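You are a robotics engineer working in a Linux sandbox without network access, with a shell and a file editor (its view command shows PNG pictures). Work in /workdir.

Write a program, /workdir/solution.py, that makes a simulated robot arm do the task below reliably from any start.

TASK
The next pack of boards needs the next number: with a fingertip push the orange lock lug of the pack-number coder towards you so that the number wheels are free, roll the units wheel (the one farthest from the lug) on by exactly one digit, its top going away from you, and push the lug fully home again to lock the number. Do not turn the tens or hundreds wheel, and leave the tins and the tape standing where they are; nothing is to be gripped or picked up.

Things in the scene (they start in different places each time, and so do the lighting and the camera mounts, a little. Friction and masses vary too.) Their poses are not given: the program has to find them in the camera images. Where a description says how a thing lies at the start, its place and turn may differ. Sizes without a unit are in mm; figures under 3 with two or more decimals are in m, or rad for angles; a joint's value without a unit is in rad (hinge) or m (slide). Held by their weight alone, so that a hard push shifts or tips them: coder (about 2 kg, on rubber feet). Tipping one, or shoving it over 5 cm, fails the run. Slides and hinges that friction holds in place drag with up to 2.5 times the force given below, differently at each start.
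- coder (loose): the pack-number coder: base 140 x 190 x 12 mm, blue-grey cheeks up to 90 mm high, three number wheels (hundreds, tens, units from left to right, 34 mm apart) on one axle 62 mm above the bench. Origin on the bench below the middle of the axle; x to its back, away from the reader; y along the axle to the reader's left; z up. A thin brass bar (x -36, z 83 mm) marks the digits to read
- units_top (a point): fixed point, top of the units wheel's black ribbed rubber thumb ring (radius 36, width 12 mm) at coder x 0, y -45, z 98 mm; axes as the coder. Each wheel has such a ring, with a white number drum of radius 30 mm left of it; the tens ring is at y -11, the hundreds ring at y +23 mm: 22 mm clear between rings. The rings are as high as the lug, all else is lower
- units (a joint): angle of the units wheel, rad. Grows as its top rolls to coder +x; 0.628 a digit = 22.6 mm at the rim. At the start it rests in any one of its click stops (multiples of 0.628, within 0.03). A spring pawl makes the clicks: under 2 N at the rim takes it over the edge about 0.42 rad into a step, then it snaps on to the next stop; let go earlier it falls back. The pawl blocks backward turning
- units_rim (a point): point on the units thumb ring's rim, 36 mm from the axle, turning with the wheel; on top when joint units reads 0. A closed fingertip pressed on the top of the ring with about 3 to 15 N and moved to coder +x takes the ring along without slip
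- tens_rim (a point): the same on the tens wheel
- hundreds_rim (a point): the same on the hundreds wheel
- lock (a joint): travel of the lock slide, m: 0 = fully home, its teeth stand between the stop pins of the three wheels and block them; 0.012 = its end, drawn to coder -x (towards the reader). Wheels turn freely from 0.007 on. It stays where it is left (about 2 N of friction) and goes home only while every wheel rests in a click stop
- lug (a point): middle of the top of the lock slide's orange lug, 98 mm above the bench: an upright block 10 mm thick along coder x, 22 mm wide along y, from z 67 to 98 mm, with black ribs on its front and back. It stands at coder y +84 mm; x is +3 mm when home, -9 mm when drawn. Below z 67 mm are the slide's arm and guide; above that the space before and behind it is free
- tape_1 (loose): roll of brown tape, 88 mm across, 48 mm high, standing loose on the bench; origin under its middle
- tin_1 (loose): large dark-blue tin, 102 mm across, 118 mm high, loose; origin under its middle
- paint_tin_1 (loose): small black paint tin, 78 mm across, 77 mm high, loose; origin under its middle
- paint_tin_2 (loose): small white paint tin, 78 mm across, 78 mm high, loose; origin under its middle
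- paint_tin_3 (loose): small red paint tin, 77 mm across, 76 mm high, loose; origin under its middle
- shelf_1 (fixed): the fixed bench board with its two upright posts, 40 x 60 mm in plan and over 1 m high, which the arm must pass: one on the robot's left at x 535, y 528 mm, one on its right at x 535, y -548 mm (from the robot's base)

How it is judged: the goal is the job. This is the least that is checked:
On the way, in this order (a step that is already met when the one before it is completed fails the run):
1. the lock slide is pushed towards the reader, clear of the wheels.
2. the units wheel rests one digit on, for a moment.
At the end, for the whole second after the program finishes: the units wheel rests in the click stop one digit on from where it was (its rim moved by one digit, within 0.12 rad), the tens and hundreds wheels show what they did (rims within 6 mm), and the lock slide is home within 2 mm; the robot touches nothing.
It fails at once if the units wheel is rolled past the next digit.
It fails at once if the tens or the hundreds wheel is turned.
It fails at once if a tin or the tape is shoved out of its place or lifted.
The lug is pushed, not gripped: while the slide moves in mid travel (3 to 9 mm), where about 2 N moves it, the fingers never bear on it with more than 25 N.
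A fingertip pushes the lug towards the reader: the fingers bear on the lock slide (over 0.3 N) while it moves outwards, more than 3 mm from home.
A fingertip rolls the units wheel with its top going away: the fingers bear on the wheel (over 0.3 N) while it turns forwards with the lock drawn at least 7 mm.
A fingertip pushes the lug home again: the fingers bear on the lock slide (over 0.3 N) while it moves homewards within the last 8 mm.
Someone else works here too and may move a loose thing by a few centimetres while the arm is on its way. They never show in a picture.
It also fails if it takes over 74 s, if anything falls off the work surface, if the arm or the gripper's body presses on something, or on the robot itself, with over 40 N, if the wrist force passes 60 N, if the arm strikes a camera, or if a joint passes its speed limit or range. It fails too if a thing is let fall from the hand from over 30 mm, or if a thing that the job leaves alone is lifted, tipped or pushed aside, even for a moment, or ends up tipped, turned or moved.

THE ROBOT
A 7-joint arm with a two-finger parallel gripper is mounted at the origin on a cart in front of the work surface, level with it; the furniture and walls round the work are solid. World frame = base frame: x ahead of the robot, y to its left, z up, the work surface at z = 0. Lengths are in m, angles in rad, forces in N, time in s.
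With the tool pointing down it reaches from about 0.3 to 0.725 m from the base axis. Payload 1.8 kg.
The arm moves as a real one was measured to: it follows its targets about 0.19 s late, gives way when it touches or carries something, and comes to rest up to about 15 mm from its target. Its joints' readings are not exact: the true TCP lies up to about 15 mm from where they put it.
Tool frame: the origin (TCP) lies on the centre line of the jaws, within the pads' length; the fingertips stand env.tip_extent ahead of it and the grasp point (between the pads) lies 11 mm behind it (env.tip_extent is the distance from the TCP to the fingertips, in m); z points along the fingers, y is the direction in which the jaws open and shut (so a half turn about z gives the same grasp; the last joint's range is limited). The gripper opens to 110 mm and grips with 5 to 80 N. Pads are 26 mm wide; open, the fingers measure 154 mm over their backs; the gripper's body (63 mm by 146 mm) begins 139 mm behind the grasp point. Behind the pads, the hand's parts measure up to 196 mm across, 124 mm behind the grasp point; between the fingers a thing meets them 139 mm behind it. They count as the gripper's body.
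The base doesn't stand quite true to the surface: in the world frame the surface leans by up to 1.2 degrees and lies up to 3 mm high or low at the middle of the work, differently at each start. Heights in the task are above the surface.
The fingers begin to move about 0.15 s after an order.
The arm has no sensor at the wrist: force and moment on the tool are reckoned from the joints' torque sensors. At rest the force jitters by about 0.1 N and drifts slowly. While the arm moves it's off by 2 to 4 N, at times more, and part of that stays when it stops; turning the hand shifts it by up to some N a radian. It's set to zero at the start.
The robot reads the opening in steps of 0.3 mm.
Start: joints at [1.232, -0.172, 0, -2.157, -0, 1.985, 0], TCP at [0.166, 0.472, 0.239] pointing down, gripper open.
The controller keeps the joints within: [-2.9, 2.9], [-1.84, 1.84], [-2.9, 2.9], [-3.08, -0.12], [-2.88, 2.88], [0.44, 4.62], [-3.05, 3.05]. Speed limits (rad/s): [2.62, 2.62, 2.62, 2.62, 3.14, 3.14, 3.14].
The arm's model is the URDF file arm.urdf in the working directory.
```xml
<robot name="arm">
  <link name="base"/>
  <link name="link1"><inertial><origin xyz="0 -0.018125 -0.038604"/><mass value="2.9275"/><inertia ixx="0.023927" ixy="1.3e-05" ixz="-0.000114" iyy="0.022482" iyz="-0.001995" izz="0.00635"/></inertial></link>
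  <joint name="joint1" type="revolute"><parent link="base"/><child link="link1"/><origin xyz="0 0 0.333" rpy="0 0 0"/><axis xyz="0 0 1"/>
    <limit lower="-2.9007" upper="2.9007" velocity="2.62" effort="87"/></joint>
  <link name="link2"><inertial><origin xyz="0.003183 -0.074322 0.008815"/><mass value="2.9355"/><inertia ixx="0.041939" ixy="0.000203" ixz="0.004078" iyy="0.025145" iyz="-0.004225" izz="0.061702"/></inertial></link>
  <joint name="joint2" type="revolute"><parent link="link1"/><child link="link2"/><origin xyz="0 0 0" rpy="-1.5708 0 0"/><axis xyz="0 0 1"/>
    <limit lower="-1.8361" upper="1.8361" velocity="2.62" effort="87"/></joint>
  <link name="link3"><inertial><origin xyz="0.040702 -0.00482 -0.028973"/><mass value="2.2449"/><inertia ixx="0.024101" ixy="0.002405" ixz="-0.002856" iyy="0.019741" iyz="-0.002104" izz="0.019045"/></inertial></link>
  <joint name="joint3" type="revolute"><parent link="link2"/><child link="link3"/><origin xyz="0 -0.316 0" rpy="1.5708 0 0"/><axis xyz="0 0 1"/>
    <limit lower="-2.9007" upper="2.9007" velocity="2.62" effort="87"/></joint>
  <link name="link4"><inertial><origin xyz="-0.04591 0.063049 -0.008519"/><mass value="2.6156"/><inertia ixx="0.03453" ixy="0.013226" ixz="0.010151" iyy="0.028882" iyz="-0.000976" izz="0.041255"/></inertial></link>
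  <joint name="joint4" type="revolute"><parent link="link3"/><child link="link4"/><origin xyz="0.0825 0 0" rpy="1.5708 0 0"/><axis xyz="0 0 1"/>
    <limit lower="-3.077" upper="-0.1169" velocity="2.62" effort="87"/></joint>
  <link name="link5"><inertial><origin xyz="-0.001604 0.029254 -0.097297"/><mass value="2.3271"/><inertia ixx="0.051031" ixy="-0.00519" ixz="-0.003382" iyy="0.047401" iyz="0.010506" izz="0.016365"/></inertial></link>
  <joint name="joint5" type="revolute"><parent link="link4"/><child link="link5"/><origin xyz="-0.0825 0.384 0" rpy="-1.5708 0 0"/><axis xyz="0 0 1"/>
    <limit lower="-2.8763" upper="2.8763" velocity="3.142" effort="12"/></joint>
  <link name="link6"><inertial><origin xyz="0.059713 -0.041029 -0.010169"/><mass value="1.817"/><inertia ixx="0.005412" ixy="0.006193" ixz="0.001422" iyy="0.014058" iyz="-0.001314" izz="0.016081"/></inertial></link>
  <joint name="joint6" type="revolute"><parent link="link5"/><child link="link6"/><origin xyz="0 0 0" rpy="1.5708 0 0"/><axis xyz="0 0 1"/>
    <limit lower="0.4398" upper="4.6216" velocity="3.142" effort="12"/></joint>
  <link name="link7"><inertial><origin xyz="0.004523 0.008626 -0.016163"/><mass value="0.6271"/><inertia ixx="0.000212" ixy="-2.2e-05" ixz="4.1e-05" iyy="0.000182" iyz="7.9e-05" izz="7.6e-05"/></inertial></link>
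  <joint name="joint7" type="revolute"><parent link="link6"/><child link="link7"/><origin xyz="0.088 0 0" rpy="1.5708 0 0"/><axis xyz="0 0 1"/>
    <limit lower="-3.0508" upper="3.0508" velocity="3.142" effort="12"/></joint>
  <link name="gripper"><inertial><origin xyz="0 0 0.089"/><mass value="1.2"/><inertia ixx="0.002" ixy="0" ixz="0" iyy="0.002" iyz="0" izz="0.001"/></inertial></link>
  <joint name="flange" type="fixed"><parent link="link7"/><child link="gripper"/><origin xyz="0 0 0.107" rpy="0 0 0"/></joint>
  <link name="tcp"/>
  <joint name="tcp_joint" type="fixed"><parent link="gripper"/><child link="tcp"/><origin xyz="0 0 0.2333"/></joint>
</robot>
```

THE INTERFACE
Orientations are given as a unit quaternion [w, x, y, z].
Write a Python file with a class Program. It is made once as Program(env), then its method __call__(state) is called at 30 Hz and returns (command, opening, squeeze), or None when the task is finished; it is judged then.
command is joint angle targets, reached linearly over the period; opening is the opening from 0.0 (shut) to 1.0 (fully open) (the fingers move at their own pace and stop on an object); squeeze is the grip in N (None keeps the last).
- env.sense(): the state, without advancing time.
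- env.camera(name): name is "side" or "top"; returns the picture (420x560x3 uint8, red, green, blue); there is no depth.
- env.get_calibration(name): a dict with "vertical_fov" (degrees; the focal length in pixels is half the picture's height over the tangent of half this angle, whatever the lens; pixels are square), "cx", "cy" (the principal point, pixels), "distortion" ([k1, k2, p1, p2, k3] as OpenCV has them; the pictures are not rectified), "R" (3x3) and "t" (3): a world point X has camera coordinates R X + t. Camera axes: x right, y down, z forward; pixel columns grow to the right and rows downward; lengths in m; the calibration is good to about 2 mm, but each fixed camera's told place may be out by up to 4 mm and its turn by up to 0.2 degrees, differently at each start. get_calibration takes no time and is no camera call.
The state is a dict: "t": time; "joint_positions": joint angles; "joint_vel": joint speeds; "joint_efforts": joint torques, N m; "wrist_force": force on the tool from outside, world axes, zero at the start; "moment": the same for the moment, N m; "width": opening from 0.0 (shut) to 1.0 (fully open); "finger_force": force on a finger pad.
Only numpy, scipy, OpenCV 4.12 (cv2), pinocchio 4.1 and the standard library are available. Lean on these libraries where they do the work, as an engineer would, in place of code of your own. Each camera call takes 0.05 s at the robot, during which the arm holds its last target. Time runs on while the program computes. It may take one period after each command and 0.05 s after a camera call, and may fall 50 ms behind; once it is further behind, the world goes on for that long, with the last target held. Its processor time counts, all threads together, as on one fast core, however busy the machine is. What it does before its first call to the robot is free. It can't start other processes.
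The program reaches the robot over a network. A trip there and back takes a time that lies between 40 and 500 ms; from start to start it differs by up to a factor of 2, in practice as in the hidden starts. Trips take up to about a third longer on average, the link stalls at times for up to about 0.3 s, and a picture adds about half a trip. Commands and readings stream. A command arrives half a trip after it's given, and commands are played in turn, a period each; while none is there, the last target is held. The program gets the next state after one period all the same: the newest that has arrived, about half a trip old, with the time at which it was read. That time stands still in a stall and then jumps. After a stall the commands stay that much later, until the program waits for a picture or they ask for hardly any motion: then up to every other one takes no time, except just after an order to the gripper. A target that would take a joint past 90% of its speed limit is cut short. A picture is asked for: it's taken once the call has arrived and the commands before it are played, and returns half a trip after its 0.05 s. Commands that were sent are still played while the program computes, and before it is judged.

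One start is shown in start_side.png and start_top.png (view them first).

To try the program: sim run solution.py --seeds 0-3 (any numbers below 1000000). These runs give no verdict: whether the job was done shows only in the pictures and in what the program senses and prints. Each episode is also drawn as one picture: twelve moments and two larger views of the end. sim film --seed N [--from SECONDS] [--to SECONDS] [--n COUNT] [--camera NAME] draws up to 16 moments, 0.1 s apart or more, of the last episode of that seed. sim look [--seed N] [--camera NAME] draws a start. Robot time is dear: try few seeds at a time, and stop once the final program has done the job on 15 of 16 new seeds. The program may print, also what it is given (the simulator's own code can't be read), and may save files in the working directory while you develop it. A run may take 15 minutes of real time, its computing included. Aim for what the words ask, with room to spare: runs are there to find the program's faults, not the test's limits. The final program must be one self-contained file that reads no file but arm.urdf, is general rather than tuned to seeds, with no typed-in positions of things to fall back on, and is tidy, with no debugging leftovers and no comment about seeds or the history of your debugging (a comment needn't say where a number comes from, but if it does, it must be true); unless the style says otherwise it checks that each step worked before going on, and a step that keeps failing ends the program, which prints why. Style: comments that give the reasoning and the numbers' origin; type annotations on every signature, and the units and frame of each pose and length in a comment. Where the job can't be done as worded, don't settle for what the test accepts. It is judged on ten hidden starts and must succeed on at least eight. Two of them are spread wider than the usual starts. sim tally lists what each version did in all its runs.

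View /workdir/start_side.png

View /workdir/start_top.png

```bash
cd /workdir; ls -la; sim --help; sim run --help; sim look --help; sim film --help; nproc; python3 -V
```

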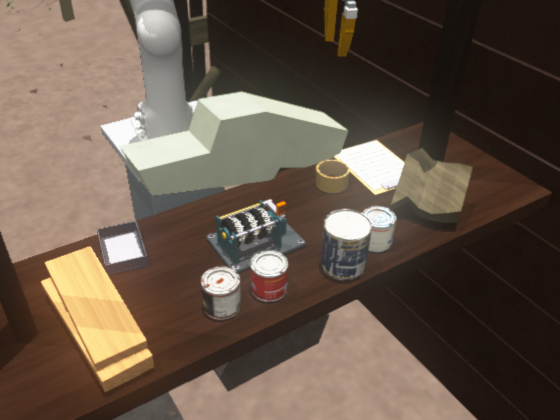

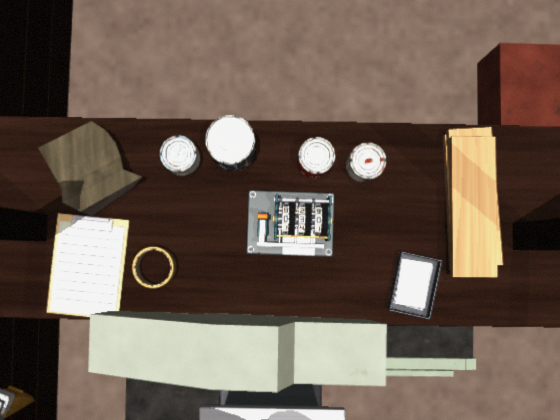

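```text
total 636
drwxr-xr-x  3 agent agent   4096 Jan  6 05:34 .
drwxr-xr-x 23 root  root    4096 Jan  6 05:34 ..
-rw-r--r--  1 agent agent   3548 Jan  1  1970 arm.urdf
drwxr-xr-x  2 agent agent   4096 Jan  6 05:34 pics
-rw-r--r--  1 agent agent 304391 Jan  1  1970 start_side.png
-rw-r--r--  1 agent agent 326314 Jan  1  1970 start_top.png
usage: sim [-h] {run,look,film,tally} ...

positional arguments:
  {run,look,film,tally}

options:
  -h, --help            show this help message and exit
usage: sim run [-h] [--seeds SEEDS] [--film] program

positional arguments:
  program

options:
  -h, --help     show this help message and exit
  --seeds SEEDS
  --film
usage: sim look [-h] [--seed SEED] [--camera CAMERA]

options:
  -h, --help       show this help message and exit
  --seed SEED
  --camera CAMERA
usage: sim film [-h] [--seed SEED] [--from START] [--to STOP] [--n N]
                [--camera CAMERA]

options:
  -h, --help       show this help message and exit
  --seed SEED
  --from START
  --to STOP
  --n N
  --camera CAMERA
4
Python 3.13.15
```

```bash
cd /workdir; ls pics; for s in 0 1 2 3 4 5; do sim look --seed $s; done; ls pics; python3 -c "
import cv2
a=cv2.imread('start_top.png')[170:280,225:360];b=cv2.imread('start_side.png')[180:290,190:325]
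import numpy as np
cv2.imwrite('z.png',cv2.resize(np.hstack([a,b]),None,fx=6,fy=6,interpolation=cv2.INTER_CUBIC))"
```

View /workdir/z.png

```text
picture: /workdir/pics/look_1.png
picture: /workdir/pics/look_2.png
picture: /workdir/pics/look_3.png
picture: /workdir/pics/look_4.png
picture: /workdir/pics/look_5.png
picture: /workdir/pics/look_6.png
look_1.png
look_2.png
look_3.png
look_4.png
look_5.png
look_6.png
```

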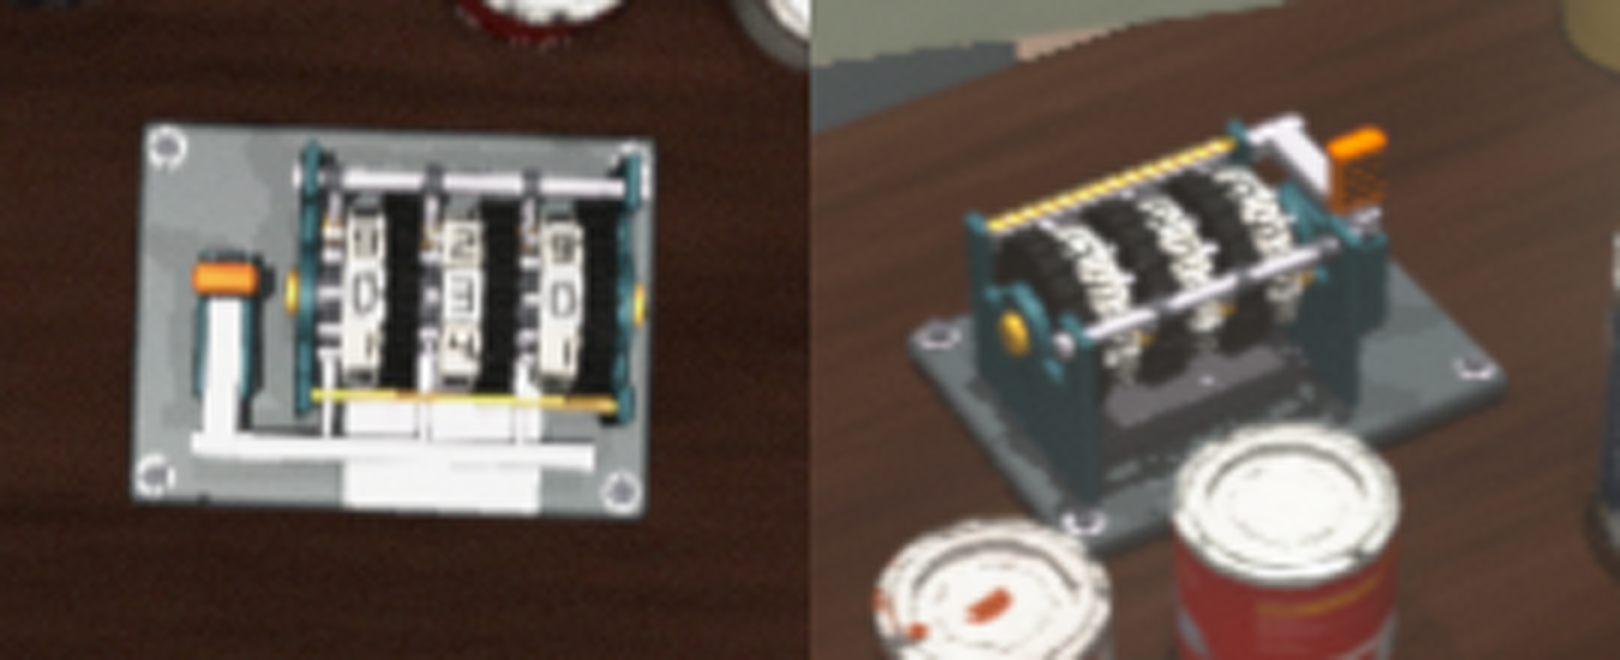

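```bash
cd /workdir; python3 -c "
import cv2,numpy as np
im=[cv2.imread(f'pics/look_{i}.png') for i in range(1,7)];print(im[0].shape)
cv2.imwrite('z.png',np.vstack([np.hstack(im[i:i+2]) for i in (0,2,4)]))"
```

View /workdir/z.png

```text
(420, 560, 3)
```

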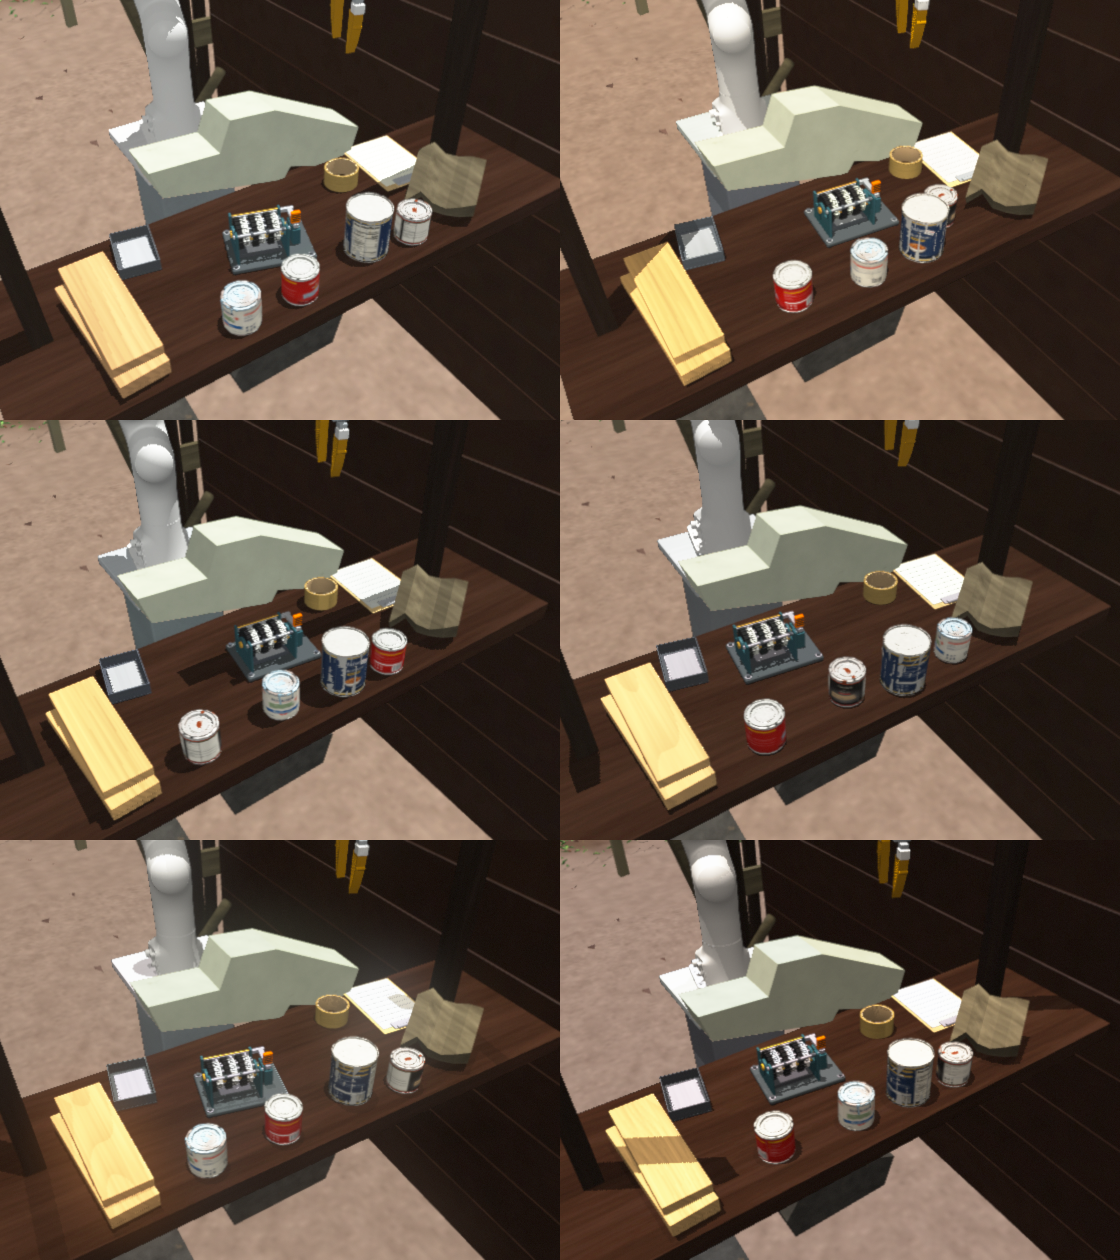

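```bash
cd /workdir; mkdir -p dev; cat > dev/p0.py <<'E'
import numpy as np, pickle, time, os, glob
class Program:
    def __init__(s, env):
        s.env=env; s.n=0
        print(env.tip_extent, [a for a in dir(env) if not a.startswith('_')])
        s.d={c:env.get_calibration(c) for c in ('side','top')}
        print(s.d); print(env.sense())
    def __call__(s, st):
        s.n+=1
        if s.n==1:
            s.q=np.array(st['joint_positions'])
        if s.n==3:
            s.d['im']={c:s.env.camera(c) for c in ('side','top')}
            k=len(glob.glob('/workdir/dev/st_*.pkl'))
            pickle.dump(s.d,open(f'/workdir/dev/st_{int(time.time()*1000)%100000000}_{os.getpid()}.pkl','wb'))
        print(round(st['t'],3),end=' ')
        if s.n>8: return None
        return s.q,1.0,None
E
time sim run dev/p0.py --seeds 0-1; ls dev; sim tally
```

```text
seed 0: ran (1.87 s)
  peaks (forces smoothed over 0.04 s; joint_speed as a share of its limit): {'wrist_N': 0.13, 'joint_speed': 0.0}
  printed:
    0.008 ['Unreachable', 'camera', 'get_calibration', 'sense', 'tip_extent']
    {'side': {'vertical_fov': 39.568705508857754, 'cx': 279.1340177531206, 'cy': 220.3538816559779, 'distortion': array([0.03600692, 0.        , 0.        , 0.        , 0.        ]), 'R': array([[ 0.54365134,  0.8392952 , -0.00517546],
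           [ 0.52149259, -0.34261425, -0.78144799],
           [-0.65763873,  0.42213628, -0.62394892]]), 't': array([-0.30004234, -0.24510317,  1.72268919])}, 'top': {'vertical_fov': 37.26534400277462, 'cx': 269.4902015756442, 'cy': 210.84047191027128, 'distortion': array([-0.05361691,  0.        ,  0.        ,  0.        ,  0.        ]), 'R': array([[ 0.0041061 , -0.99994738, -0.0094005 ],
           [-0.99813725, -0.00352608, -0.0609065 ],
           [ 0.06087015,  0.00963308, -0.99809921]]), 't': array([0.01821791, 0.58930654, 1.34169542])}}
    {'t': 0.0, 'joint_positions': array([ 1.23199858e+00, -1.72705948e-01, -8.86271780e-05, -2.15574606e+00,
           -3.84608465e-07,  1.98525596e+00,  2.75115670e-06]), 'joint_vel': array([-0.00174305, -0.00034204, -0.00134452, -0.00031052,  0.00069253,
            0.00206176,  0.00023084]), 'joint_efforts': array([ -0.10761589, -27.1324224 ,  -0.28039987,  24.75930784,
             0.7231211 ,   2.50806685,  -0.02934246]), 'wrist_force': array([0., 0., 0.]), 'moment': array([-0.00392296, -0.00253751, -0.00590075]), 'finger_force': 0.0, 'width': 1.0004886877828056}
    0.0 0.008 0.042 0.342 0.375 0.408 0.442 0.475 0.508 
seed 1: ran (1.87 s)
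  peaks (forces smoothed over 0.04 s; joint_speed as a share of its limit): {'wrist_N': 0.07, 'joint_speed': 0.0}
  printed:
    0.008 ['Unreachable', 'camera', 'get_calibration', 'sense', 'tip_extent']
    {'side': {'vertical_fov': 39.568705508857754, 'cx': 279.1340177531206, 'cy': 220.3538816559779, 'distortion': array([0.03600692, 0.        , 0.        , 0.        , 0.        ]), 'R': array([[ 0.5248603 ,  0.85098508, -0.01860274],
           [ 0.53176721, -0.34488551, -0.77348408],
           [-0.66463923,  0.39607876, -0.63354267]]), 't': array([-0.28520187, -0.26967242,  1.74969026])}, 'top': {'vertical_fov': 37.26534400277462, 'cx': 269.4902015756442, 'cy': 210.84047191027128, 'distortion': array([-0.05361691,  0.        ,  0.        ,  0.        ,  0.        ]), 'R': array([[-0.01924908, -0.99977756,  0.00861993],
           [-0.99961653,  0.0190729 , -0.02007529],
           [ 0.01990641, -0.00900305, -0.99976131]]), 't': array([0.01113837, 0.557988  , 1.35952661])}}
    {'t': 0.0, 'joint_positions': array([ 1.23200034e+00, -1.72685052e-01, -3.63111089e-05, -2.15574231e+00,
            4.33725619e-07,  1.98526955e+00, -6.56804060e-07]), 'joint_vel': array([-0.00134645,  0.00037232,  0.00162   ,  0.00146843,  0.0009135 ,
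            0.00101951,  0.00060181]), 'joint_efforts': array([ -0.42976638, -26.62796044,  -0.65722457,  24.87683323,
             0.7151981 ,   2.56309563,  -0.02921109]), 'wrist_force': array([0., 0., 0.]), 'moment': array([ 0.00582292, -0.01332257,  0.00394162]), 'finger_force': 0.0, 'width': 1.0004886877828056}
    0.0 0.008 0.042 0.35 0.383 0.417 0.45 0.483 0.517 
seed 0 drawn, picture: /workdir/pics/film_2_0.png
seed 1 drawn, picture: /workdir/pics/film_2_1.png
2 run
p0.py
st_13755971_1006.pkl
st_13755991_1009.pkl
version 1, dev/p0.py: 2 runs, on seeds 0-1; peak wrist force 0 N, highest fall 0 mm, largest shift of a thing to be left alone 0 mm
The program as it stands hasn't run.

real	0m13.548s
user	0m0.018s
sys	0m0.017s
```

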